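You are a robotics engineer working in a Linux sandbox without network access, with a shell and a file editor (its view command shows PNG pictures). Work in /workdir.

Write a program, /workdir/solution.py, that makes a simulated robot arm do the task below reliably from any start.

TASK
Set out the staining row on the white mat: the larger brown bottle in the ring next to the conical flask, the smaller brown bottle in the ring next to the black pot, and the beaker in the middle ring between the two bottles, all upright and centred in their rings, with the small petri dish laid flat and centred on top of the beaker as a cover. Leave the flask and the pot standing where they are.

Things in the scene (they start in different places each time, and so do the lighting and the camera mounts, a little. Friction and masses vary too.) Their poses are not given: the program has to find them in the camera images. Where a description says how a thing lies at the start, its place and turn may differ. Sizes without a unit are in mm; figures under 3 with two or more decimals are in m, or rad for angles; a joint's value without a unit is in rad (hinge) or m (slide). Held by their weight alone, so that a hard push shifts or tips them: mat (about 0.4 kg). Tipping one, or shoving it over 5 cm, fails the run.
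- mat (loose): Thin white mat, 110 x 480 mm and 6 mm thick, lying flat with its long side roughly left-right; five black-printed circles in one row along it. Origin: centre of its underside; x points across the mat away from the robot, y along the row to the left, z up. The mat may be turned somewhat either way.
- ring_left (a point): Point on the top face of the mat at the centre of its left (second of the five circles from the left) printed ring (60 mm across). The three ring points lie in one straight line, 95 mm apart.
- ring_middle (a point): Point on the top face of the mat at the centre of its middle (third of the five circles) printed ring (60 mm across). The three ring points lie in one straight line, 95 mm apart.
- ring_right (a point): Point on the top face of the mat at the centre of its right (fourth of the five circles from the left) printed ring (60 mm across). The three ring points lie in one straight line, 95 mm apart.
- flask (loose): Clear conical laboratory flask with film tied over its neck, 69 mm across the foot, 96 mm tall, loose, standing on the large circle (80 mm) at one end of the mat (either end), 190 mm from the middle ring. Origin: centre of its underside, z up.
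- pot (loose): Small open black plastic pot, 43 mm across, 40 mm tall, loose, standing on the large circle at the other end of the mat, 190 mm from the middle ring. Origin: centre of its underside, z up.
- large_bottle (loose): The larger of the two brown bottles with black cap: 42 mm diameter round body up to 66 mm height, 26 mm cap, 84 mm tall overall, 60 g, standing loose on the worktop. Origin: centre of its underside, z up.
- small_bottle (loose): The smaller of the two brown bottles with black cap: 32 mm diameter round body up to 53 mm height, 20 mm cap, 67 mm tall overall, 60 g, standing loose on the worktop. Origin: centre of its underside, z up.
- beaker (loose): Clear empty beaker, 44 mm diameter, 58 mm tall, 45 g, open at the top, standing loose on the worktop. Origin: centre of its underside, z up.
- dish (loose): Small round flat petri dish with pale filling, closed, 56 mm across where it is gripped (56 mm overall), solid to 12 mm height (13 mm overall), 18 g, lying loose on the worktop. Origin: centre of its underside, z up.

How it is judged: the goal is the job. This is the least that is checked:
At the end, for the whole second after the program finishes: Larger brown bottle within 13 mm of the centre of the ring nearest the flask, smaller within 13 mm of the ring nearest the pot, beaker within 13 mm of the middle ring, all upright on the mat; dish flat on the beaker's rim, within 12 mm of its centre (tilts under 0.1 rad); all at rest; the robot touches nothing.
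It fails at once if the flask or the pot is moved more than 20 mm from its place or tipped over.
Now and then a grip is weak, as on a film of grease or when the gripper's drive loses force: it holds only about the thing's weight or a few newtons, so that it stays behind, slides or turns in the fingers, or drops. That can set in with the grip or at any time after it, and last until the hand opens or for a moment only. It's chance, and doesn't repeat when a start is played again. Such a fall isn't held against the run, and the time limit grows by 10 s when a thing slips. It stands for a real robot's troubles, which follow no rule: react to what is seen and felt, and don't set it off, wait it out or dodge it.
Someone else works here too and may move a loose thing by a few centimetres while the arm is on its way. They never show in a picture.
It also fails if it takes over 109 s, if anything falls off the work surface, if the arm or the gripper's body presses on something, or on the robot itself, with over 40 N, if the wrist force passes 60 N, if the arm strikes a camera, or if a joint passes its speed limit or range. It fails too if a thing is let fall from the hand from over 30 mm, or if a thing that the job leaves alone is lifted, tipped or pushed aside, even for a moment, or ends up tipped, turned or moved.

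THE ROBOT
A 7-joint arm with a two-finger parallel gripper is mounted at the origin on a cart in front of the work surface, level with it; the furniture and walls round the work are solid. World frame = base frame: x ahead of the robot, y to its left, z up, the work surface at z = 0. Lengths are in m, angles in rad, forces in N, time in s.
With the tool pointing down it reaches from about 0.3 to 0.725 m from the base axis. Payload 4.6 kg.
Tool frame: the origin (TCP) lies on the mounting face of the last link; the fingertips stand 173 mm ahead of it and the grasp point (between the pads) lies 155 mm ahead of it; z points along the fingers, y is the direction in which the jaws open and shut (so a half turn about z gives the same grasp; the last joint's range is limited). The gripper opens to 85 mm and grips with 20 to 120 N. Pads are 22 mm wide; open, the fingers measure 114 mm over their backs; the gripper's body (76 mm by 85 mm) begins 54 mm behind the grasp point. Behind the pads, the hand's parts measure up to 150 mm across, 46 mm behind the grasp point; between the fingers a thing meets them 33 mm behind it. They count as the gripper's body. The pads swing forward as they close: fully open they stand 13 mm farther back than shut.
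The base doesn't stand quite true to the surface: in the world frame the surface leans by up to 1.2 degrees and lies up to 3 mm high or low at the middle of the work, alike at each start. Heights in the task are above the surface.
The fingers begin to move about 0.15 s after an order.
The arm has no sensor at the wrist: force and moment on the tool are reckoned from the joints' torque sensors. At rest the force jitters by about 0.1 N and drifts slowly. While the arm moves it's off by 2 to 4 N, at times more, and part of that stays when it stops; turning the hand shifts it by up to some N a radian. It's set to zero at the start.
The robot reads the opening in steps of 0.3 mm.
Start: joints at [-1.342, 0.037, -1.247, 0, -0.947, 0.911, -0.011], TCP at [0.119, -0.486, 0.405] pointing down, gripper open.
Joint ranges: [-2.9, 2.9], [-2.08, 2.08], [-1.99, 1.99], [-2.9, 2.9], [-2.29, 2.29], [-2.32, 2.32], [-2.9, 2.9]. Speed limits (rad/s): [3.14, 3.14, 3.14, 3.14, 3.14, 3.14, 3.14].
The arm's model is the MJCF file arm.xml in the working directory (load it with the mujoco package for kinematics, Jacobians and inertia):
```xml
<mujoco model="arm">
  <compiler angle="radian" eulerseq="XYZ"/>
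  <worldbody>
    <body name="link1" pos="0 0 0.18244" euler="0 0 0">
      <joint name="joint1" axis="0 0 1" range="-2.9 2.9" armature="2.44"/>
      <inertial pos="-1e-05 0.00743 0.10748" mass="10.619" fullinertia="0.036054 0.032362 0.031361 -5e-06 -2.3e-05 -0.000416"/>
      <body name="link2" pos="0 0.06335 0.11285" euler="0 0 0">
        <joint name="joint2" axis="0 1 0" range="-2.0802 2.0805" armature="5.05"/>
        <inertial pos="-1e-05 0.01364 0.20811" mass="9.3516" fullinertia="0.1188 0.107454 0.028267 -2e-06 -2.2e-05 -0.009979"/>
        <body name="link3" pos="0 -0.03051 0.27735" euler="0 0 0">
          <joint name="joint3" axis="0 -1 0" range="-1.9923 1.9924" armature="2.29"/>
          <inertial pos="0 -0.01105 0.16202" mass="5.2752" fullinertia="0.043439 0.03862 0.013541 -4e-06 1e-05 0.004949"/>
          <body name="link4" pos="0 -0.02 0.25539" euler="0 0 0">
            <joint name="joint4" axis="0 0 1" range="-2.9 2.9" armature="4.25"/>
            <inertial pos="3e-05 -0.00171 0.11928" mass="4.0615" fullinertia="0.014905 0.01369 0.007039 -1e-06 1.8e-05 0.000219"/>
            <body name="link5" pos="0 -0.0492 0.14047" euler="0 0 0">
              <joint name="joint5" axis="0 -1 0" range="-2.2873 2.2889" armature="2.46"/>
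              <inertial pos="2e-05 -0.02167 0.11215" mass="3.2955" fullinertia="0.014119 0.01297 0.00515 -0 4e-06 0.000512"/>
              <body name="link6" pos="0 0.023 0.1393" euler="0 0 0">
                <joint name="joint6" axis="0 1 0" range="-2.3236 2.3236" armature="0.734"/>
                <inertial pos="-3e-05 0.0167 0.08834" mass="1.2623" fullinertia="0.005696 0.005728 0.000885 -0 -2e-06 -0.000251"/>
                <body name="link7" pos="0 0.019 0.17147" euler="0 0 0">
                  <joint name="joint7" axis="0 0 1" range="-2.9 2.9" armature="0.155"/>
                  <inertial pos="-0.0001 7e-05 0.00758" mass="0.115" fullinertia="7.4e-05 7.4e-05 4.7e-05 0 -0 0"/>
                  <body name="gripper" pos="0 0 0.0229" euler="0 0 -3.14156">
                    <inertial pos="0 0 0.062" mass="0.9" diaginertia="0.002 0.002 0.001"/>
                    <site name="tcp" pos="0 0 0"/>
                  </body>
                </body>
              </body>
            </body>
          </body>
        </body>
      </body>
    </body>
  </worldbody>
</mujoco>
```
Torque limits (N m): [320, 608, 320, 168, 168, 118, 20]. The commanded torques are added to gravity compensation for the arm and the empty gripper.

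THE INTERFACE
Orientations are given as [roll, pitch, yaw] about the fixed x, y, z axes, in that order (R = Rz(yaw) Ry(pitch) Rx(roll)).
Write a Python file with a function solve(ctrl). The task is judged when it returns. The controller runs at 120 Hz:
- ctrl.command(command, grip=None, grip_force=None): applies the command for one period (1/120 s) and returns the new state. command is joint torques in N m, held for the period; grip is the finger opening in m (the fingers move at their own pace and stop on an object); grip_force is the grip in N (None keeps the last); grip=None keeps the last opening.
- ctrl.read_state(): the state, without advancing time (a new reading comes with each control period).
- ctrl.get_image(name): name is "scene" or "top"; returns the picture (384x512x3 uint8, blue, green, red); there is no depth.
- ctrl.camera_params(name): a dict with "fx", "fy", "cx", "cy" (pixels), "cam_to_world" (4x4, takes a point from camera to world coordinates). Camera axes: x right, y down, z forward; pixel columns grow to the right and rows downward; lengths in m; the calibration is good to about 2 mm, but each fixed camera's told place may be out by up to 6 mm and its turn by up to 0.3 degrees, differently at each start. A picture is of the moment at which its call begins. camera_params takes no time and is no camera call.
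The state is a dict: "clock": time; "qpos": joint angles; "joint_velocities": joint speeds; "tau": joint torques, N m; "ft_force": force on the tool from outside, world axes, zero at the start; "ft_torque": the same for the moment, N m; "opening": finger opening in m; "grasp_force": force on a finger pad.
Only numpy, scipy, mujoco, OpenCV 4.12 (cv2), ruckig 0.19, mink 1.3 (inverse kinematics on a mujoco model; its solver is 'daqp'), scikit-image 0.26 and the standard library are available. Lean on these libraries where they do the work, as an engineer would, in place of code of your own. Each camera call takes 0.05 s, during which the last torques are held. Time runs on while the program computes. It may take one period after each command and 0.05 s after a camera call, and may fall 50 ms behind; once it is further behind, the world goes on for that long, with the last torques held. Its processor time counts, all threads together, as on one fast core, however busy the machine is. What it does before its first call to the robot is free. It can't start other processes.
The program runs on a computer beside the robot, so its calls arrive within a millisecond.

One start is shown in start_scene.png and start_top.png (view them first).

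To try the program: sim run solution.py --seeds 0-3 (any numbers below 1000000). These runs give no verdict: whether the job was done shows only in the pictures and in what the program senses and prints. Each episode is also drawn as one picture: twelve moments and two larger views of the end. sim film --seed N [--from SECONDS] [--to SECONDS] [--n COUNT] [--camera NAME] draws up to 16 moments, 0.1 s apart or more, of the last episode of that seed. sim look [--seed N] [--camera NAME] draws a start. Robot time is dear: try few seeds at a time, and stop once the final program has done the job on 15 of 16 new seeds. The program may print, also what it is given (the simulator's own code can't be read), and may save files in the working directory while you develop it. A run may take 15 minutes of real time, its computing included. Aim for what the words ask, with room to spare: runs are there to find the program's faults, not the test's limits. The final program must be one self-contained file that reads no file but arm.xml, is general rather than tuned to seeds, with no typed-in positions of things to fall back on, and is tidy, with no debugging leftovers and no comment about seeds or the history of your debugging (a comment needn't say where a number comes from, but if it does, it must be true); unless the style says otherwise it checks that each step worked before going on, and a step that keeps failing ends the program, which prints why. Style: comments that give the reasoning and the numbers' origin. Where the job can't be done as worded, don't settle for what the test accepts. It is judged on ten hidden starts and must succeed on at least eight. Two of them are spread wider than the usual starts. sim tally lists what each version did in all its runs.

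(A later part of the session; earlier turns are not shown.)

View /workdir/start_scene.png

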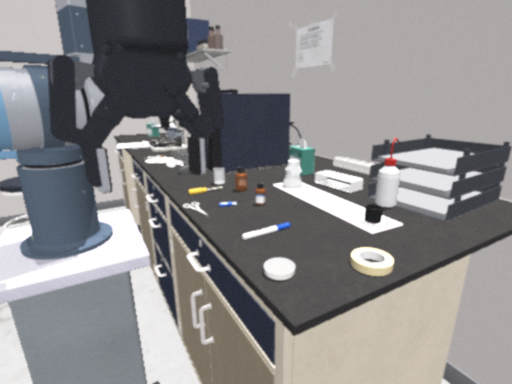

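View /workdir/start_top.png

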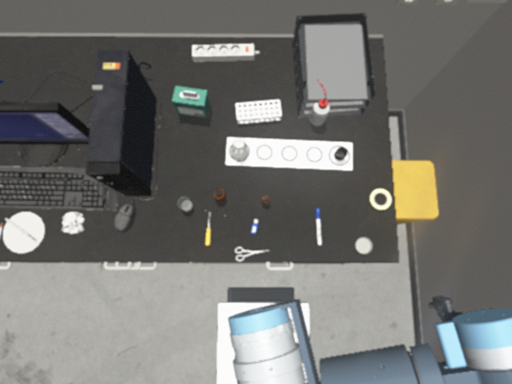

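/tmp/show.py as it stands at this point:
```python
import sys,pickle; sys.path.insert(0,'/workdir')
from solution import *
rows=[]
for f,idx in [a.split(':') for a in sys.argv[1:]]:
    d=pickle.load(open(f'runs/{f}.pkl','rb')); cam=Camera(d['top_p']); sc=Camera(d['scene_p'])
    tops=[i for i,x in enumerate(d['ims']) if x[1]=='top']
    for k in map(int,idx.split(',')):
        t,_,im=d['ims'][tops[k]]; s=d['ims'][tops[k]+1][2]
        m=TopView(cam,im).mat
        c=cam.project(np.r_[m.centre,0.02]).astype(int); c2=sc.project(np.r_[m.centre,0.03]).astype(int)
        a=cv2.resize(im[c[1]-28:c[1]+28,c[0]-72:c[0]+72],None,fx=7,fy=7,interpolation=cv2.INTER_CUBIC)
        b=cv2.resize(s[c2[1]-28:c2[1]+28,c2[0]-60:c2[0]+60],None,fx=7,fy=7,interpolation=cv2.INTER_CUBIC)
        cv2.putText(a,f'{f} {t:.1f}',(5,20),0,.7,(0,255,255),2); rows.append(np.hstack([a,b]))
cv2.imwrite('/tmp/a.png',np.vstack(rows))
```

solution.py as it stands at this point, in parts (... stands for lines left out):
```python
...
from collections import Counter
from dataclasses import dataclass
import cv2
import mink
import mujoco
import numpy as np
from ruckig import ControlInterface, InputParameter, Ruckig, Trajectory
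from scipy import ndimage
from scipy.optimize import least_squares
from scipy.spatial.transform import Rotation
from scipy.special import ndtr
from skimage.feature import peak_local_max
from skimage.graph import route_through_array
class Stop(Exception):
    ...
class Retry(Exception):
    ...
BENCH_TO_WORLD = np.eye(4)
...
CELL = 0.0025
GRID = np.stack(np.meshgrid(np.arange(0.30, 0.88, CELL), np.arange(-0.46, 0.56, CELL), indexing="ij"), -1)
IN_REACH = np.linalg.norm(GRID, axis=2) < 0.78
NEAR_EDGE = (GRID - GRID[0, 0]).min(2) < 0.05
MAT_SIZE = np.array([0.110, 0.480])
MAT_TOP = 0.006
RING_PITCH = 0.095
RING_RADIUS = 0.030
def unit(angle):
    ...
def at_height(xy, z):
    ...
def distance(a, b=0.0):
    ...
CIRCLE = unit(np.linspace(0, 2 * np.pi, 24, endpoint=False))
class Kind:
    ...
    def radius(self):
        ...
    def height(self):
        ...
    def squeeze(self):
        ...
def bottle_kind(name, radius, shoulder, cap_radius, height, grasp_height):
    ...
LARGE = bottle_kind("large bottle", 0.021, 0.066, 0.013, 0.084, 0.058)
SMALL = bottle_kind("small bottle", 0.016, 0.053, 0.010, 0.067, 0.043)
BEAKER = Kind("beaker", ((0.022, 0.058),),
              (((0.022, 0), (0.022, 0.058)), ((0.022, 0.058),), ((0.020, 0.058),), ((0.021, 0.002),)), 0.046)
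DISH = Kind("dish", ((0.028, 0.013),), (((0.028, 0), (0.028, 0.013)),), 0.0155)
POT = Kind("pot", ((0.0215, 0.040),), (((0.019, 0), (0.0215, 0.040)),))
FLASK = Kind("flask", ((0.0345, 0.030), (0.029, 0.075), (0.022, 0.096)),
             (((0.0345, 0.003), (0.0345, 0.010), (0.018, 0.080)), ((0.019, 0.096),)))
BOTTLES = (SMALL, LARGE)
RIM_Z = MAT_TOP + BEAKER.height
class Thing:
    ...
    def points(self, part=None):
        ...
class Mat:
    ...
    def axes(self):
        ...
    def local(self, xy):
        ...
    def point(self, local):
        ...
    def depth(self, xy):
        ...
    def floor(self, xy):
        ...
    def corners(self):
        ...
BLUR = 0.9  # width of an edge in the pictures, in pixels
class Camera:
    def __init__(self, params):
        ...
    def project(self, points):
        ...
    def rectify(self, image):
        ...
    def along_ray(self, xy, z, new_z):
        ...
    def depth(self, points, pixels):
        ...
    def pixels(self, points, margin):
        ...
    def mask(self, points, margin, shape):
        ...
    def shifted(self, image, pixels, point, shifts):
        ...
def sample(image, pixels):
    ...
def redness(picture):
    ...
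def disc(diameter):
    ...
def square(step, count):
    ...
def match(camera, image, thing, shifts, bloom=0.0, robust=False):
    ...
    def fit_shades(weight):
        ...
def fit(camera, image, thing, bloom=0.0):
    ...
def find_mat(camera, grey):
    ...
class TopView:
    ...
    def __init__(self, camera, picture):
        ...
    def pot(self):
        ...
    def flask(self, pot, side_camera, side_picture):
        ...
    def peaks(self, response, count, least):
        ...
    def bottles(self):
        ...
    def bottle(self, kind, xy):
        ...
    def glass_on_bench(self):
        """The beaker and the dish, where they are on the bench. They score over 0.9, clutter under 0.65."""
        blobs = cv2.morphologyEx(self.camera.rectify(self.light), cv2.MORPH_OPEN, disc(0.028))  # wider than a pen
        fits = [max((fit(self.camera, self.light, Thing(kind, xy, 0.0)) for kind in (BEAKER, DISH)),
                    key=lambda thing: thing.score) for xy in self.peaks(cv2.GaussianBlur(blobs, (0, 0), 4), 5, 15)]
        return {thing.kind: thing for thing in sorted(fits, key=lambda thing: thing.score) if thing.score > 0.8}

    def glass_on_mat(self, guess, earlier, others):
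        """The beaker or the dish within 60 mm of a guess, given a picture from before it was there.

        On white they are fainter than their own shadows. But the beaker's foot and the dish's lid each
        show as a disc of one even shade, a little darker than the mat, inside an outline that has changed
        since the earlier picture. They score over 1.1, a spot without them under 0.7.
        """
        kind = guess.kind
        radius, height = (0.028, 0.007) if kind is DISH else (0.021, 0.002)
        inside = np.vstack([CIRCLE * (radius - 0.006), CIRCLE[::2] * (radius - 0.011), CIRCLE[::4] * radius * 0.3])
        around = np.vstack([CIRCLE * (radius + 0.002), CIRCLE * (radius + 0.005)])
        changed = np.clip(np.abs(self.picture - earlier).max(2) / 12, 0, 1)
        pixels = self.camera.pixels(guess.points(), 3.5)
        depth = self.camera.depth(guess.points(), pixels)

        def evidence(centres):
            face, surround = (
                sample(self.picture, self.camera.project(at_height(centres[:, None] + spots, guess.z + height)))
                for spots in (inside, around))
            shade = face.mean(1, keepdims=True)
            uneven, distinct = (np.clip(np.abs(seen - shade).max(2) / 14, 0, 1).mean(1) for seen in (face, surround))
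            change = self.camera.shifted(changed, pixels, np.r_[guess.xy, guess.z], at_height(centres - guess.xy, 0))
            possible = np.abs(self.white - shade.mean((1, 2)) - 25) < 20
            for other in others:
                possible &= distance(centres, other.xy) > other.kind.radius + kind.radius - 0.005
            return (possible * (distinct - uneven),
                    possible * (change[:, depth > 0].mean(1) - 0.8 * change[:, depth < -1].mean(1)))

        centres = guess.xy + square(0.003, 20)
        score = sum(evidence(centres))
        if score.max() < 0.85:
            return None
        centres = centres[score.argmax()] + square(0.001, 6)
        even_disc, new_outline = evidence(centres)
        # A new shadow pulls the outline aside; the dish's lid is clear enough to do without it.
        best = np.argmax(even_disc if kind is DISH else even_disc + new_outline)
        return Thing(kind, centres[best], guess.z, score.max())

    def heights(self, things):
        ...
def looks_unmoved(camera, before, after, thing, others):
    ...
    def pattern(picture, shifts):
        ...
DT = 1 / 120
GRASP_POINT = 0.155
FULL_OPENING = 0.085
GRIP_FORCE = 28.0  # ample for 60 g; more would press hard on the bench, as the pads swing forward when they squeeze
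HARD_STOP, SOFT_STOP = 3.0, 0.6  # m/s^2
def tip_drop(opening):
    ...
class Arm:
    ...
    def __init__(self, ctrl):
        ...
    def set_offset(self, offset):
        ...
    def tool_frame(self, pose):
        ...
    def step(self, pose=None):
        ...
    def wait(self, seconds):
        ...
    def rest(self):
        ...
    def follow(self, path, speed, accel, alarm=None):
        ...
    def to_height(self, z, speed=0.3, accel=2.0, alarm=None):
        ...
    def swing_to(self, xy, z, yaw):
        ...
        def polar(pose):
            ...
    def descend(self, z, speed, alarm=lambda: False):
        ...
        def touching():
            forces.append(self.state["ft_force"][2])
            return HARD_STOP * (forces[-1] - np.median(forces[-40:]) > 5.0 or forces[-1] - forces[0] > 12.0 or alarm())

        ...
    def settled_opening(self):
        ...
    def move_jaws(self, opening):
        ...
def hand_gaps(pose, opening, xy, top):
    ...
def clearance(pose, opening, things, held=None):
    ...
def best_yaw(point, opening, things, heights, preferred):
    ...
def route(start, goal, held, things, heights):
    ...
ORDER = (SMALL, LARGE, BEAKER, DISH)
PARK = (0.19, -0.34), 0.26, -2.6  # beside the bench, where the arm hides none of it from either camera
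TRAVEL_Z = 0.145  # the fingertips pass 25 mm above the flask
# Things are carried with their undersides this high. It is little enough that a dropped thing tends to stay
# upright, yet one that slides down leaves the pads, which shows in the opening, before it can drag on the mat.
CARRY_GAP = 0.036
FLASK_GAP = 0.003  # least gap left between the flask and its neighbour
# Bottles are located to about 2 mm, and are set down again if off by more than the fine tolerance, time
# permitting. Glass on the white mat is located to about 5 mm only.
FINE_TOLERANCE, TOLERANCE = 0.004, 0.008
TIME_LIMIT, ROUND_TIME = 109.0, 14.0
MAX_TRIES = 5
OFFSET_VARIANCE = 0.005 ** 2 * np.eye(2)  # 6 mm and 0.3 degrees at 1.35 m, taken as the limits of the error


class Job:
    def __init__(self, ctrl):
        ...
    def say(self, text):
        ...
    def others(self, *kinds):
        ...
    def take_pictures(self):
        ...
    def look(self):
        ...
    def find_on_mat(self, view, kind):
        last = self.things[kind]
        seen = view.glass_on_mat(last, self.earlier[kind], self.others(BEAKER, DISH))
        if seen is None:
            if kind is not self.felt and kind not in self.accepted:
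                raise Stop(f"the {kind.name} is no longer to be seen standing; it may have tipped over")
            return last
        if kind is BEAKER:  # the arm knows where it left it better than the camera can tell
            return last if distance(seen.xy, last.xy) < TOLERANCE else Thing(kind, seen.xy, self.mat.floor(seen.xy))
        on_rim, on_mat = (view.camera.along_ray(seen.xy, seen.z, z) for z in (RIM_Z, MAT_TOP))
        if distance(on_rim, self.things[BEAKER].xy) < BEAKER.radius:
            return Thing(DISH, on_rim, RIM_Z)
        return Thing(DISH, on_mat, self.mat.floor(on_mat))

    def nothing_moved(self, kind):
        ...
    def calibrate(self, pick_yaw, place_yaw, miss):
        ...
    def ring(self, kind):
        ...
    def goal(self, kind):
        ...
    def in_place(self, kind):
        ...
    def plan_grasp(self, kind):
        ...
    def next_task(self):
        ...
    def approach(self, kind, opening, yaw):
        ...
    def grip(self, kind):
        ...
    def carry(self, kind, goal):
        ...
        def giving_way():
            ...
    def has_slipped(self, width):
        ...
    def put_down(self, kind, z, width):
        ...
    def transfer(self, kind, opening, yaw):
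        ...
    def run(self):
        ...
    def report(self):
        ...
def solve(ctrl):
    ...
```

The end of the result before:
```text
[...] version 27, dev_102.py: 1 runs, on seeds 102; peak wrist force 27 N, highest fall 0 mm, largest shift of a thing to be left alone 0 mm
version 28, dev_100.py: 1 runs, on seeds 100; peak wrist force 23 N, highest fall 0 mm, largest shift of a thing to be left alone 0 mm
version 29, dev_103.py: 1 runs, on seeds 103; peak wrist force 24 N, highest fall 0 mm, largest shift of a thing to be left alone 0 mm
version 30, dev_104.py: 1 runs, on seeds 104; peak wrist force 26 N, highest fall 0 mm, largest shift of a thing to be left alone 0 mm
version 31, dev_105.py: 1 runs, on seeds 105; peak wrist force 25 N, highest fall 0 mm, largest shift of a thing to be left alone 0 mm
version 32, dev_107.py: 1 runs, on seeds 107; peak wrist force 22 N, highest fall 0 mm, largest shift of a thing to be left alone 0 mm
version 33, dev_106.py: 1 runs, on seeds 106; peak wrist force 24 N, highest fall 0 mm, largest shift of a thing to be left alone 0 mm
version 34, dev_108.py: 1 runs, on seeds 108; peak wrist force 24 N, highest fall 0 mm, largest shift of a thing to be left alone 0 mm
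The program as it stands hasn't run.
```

```bash
cd /workdir && cat -n solution.py | sed -n 900,1000p; python3 /tmp/show.py f_107:0,-1 f_108:0,-1; cat runs/f_107.txt runs/f_108.txt
```

View /tmp/a.png

```text
   900	            arm.to_height(floor + kind.grasp_height)  # it stands between the fingers, so grip afresh
   901	        raise Retry("it could not be held")
   902	
   903	    def run(self):
   904	        self.look()
   905	        while task := self.next_task():
   906	            kind, placing = task[0], None
   907	            well_seen = self.things[kind].score > 0.75  # not so if it leans on the mat's edge, say
   908	            try:
   909	                placing = self.transfer(*task)
   910	            except Retry as reason:
   911	                self.say(f"{kind.name}: {reason}; looking again")
   912	            self.tries[kind] += not self.doubted
   913	            self.arm.to_height(max(TRAVEL_Z, self.arm.pose[2]))
   914	            self.arm.swing_to(*PARK)
   915	            self.look()
   916	            if placing:
   917	                aim, pick_yaw, place_yaw = placing
   918	                miss = self.things[kind].xy - aim
   919	                self.say(f"{kind.name}: set down, seen {1000 * distance(miss):.1f} mm from its aim")
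   920	                if kind in BOTTLES and well_seen:
   921	                    self.calibrate(pick_yaw, place_yaw, miss)
   922	        self.report()
   923	
   924	    def report(self):
   925	        faults = []
   926	        for kind in (SMALL, LARGE, BEAKER):
   927	            goal = self.goal(kind)
   928	            if goal is None:
   929	                faults.append(f"the flask stands in the {kind.name}'s ring, so the {kind.name} was left on the bench")
   930	            elif distance(goal.xy, self.ring(kind)) > FINE_TOLERANCE:
   931	                off = 1000 * distance(self.things[kind].xy, self.ring(kind))
   932	                faults.append(f"the flask is in the way, so the {kind.name} stands {off:.0f} mm off centre")
   933	        self.say("NOT done as worded: " + "; ".join(faults) if faults else "the row is set out")
   934	
   935	
   936	def solve(ctrl):
   937	    cv2.setNumThreads(1)
   938	    try:
   939	        Job(ctrl).run()
   940	    except Stop as reason:
   941	        print(f"Stopped: {reason}.")
seed 107: ran (44.09 s, 1.02 s of it while the program computed)
  peaks (forces smoothed over 0.04 s; joint_speed as a share of its limit): {'wrist_N': 22.31, 'joint_speed': 0.52}
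  printed:
      0.1 s  sees pot [703.9  90.8] z6 0.91; flask [ 654.6 -183.4] z6 2.60; small bottle [452.9 304. ] z0 0.95; large bottle [447.8  20.7] z0 0.96; dish [ 526.5 -133. ] z0 0.98; beaker [ 358.5 -315.5] z0 0.99
     14.3 s  sees pot [703.9  90.8] z6 0.91; flask [ 654.6 -183.4] z6 2.60; small bottle [686.5  -6.2] z6 0.94; large bottle [447.8  20.7] z0 0.96; dish [ 526.5 -133. ] z0 0.98; beaker [ 358.5 -315.7] z0 0.99
     14.3 s  small bottle: set down, seen 3.9 mm from its aim
     14.3 s     offset [-0.9 -3.1]
     18.3 s  beaker: the grip gave way
     32.2 s  sees pot [703.9  90.8] z6 0.91; flask [ 654.6 -183.4] z6 2.60; small bottle [686.5  -6.2] z6 0.94; large bottle [447.4  21. ] z0 0.95; dish [ 526.5 -132.8] z0 0.98; beaker [670.4 -95.8] z6 0.00
     32.2 s  beaker: set down, seen 0.0 mm from its aim
     42.5 s  sees pot [703.9  90.8] z6 0.91; flask [ 654.6 -183.4] z6 2.60; small bottle [686.9  -6.2] z6 0.94; large bottle [447.4  20.6] z0 0.96; dish [671.4 -95.8] z64 0.00; beaker [670.4 -95.8] z6 0.00
     42.5 s  dish: set down, seen 1.0 mm from its aim
     42.5 s  NOT done as worded: the flask stands in the large bottle's ring, so the large bottle was left on the bench
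seed 107 drawn, picture: /workdir/pics/film_63_107.png
1 run
seed 108: ran (50.88 s, 1.3 s of it while the program computed)
  peaks (forces smoothed over 0.04 s; joint_speed as a share of its limit): {'wrist_N': 23.68, 'joint_speed': 0.5}; upsets: ['large_bottle was moved 27 mm at 6.9 s']
  printed:
      0.1 s  sees pot [711.4 149.2] z6 0.88; flask [ 633.1 -112.4] z6 3.01; small bottle [ 380.  -374.9] z0 0.96; large bottle [555.   37.9] z0 0.95; dish [ 445. -105.] z0 0.96; beaker [426.8 381.1] z0 0.99
     14.1 s  sees pot [711.4 149.2] z6 0.88; flask [ 633.1 -112.4] z6 3.01; small bottle [683.7  50.9] z6 0.84; large bottle [540.   15.9] z0 0.94; dish [ 444.7 -105.3] z0 0.96; beaker [426.8 381.1] z0 0.99
     14.1 s  small bottle: set down, seen 9.2 mm from its aim
     14.1 s     offset [ 0.5 -6.5]
     24.7 s  sees pot [711.4 149.2] z6 0.88; flask [ 633.1 -112.4] z6 3.01; small bottle [683.7  60.8] z6 0.92; large bottle [540.   15.9] z0 0.94; dish [ 445.  -105.5] z0 0.96; beaker [426.8 381.1] z0 0.99
     24.7 s  small bottle: set down, seen 0.9 mm from its aim
     24.7 s     offset [ 0.1 -6.7]
     38.2 s  sees pot [711.4 149.2] z6 0.88; flask [ 633.1 -112.4] z6 3.01; small bottle [683.7  60.8] z6 0.91; large bottle [540.3  15.9] z0 0.94; dish [ 445. -105.] z0 0.96; beaker [657.3 -31. ] z6 0.00
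     38.2 s  beaker: set down, seen 0.0 mm from its aim
     49.2 s  sees pot [711.4 149.2] z6 0.88; flask [ 633.1 -112.4] z6 3.01; small bottle [683.7  60.8] z6 0.91; large bottle [540.   15.9] z0 0.94; dish [654.3 -32. ] z64 0.00; beaker [657.3 -31. ] z6 0.00
     49.2 s  dish: set down, seen 3.2 mm from its aim
     49.2 s  NOT done as worded: the flask stands in the large bottle's ring, so the large bottle was left on the bench
seed 108 drawn, picture: /workdir/pics/film_64_108.png
1 run
```

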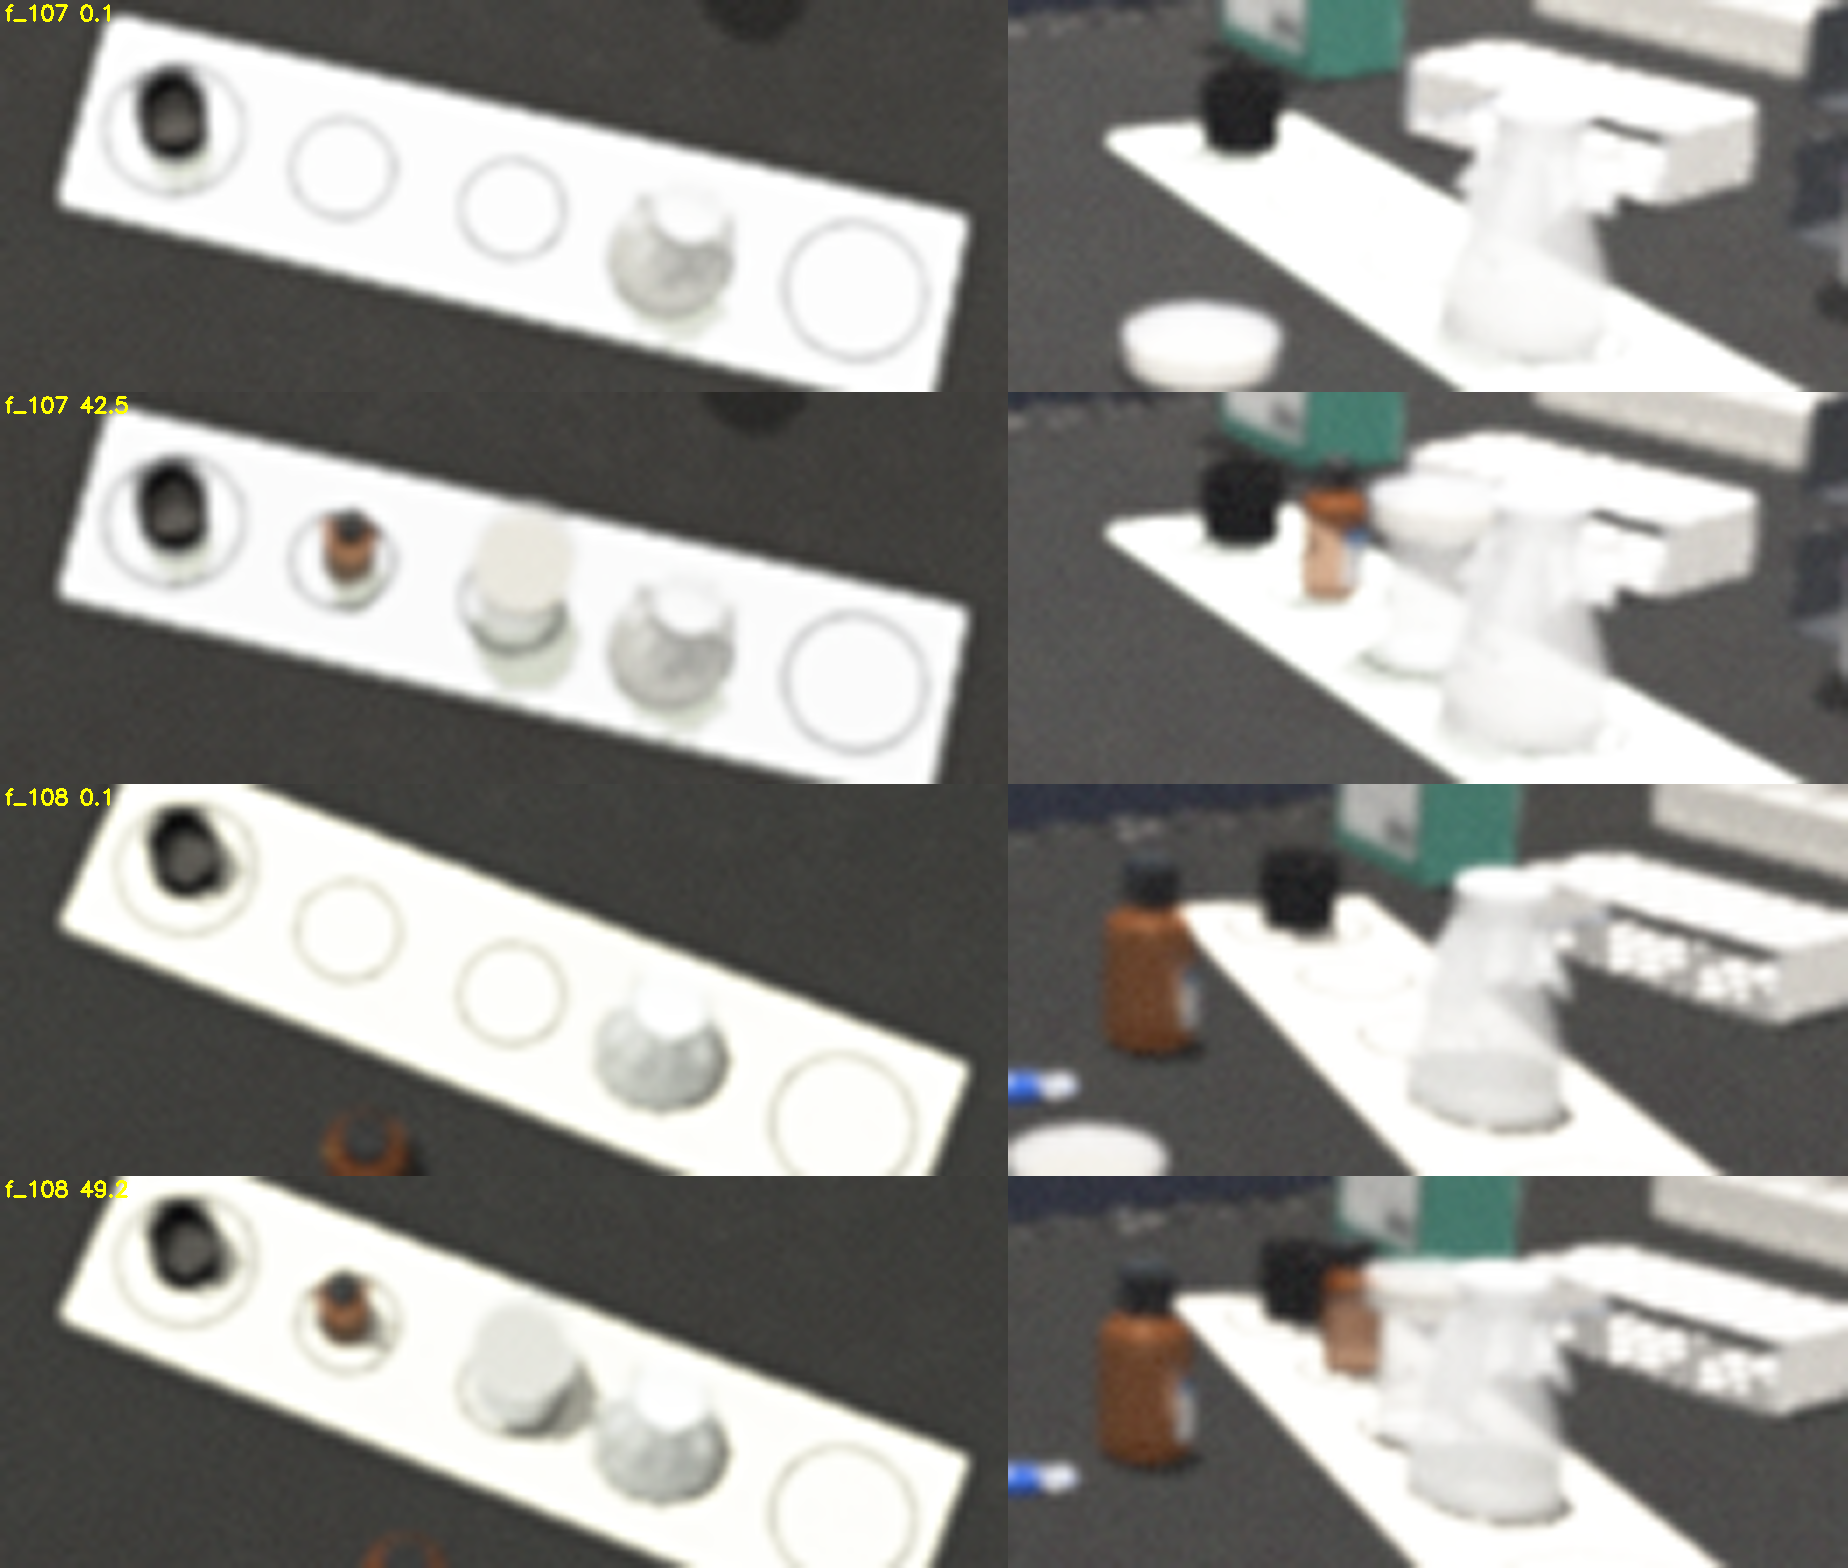

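```bash
cd /workdir && python3 - <<'E'
s=open('solution.py').read()
def rep(a,b):
    global s
    assert s.count(a)==1,a
    s=s.replace(a,b)
rep("They score over 1.1, a spot without them under 0.7.","They score over 1.1; bare mat under 0.7, a beaker on its side about 0.9.")
rep("if score.max() < 0.85:\n            return None","if score.max() < 1.0:\n            return None")
rep("""        seen = view.glass_on_mat(last, self.earlier[kind], self.others(BEAKER, DISH))
        if seen is None:
            if kind is not self.felt and kind not in self.accepted:
""","""        known = kind is self.felt or kind in self.accepted
        seen = view.glass_on_mat(last, self.earlier[kind], self.others(BEAKER, DISH))
        if seen is None:
            if not known:
""")
rep("""        if kind is BEAKER:  # the arm knows where it left it better than the camera can tell
            return last if distance(seen.xy, last.xy) < TOLERANCE else Thing(kind, seen.xy, self.mat.floor(seen.xy))
""","""        if kind is BEAKER:
            # The arm knows where it stood it better than the camera, whose reading can be out by 8 mm here.
            if distance(seen.xy, last.xy) < (0.011 if known else TOLERANCE):
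                return last
            return Thing(kind, seen.xy, self.mat.floor(seen.xy))
""")
rep("# permitting. Glass on the white mat is located to about 5 mm only.","# permitting. Glass on the white mat is too faint for that, so it is held to the coarser one.")
rep("""            return HARD_STOP * (forces[-1] - np.median(forces[-40:]) > 5.0 or forces[-1] - forces[0] > 12.0 or alarm())
""","""            contact = forces[-1] - np.median(forces[-40:]) > 5.0 or forces[-1] - forces[0] > 12.0
            return HARD_STOP * (contact or alarm())
""")
open('solution.py','w').write(s)
E
awk 'length>120{print FILENAME": "FNR": "length}' solution.py; grep -n "glass_on_mat" -A8 solution.py | head -12; grep -n " at \|toppl" runs/e_7.txt | head; python3 /tmp/show.py f_100:-1 f_101:-1 f_102:-1 f_103:-1; cp /tmp/a.png /tmp/a1.png; python3 /tmp/show.py f_104:-1 f_105:-1 f_106:-1
```

View /tmp/a1.png

View /tmp/a.png

```text
364:    def glass_on_mat(self, guess, earlier, others):
365-        """The beaker or the dish within 60 mm of a guess, given a picture from before it was there.
366-
367-        On white they are fainter than their own shadows. But the beaker's foot and the dish's lid each
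368-        show as a disc of one even shade, a little darker than the mat, inside an outline that has changed
369-        since the earlier picture. They score over 1.1; bare mat under 0.7, a beaker on its side about 0.9.
370-        """
371-        kind = guess.kind
372-        radius, height = (0.028, 0.007) if kind is DISH else (0.021, 0.002)
--
721:        seen = view.glass_on_mat(last, self.earlier[kind], self.others(BEAKER, DISH))
722-        if seen is None:
11:     27.0 s     INJECT beaker at 30.39
```

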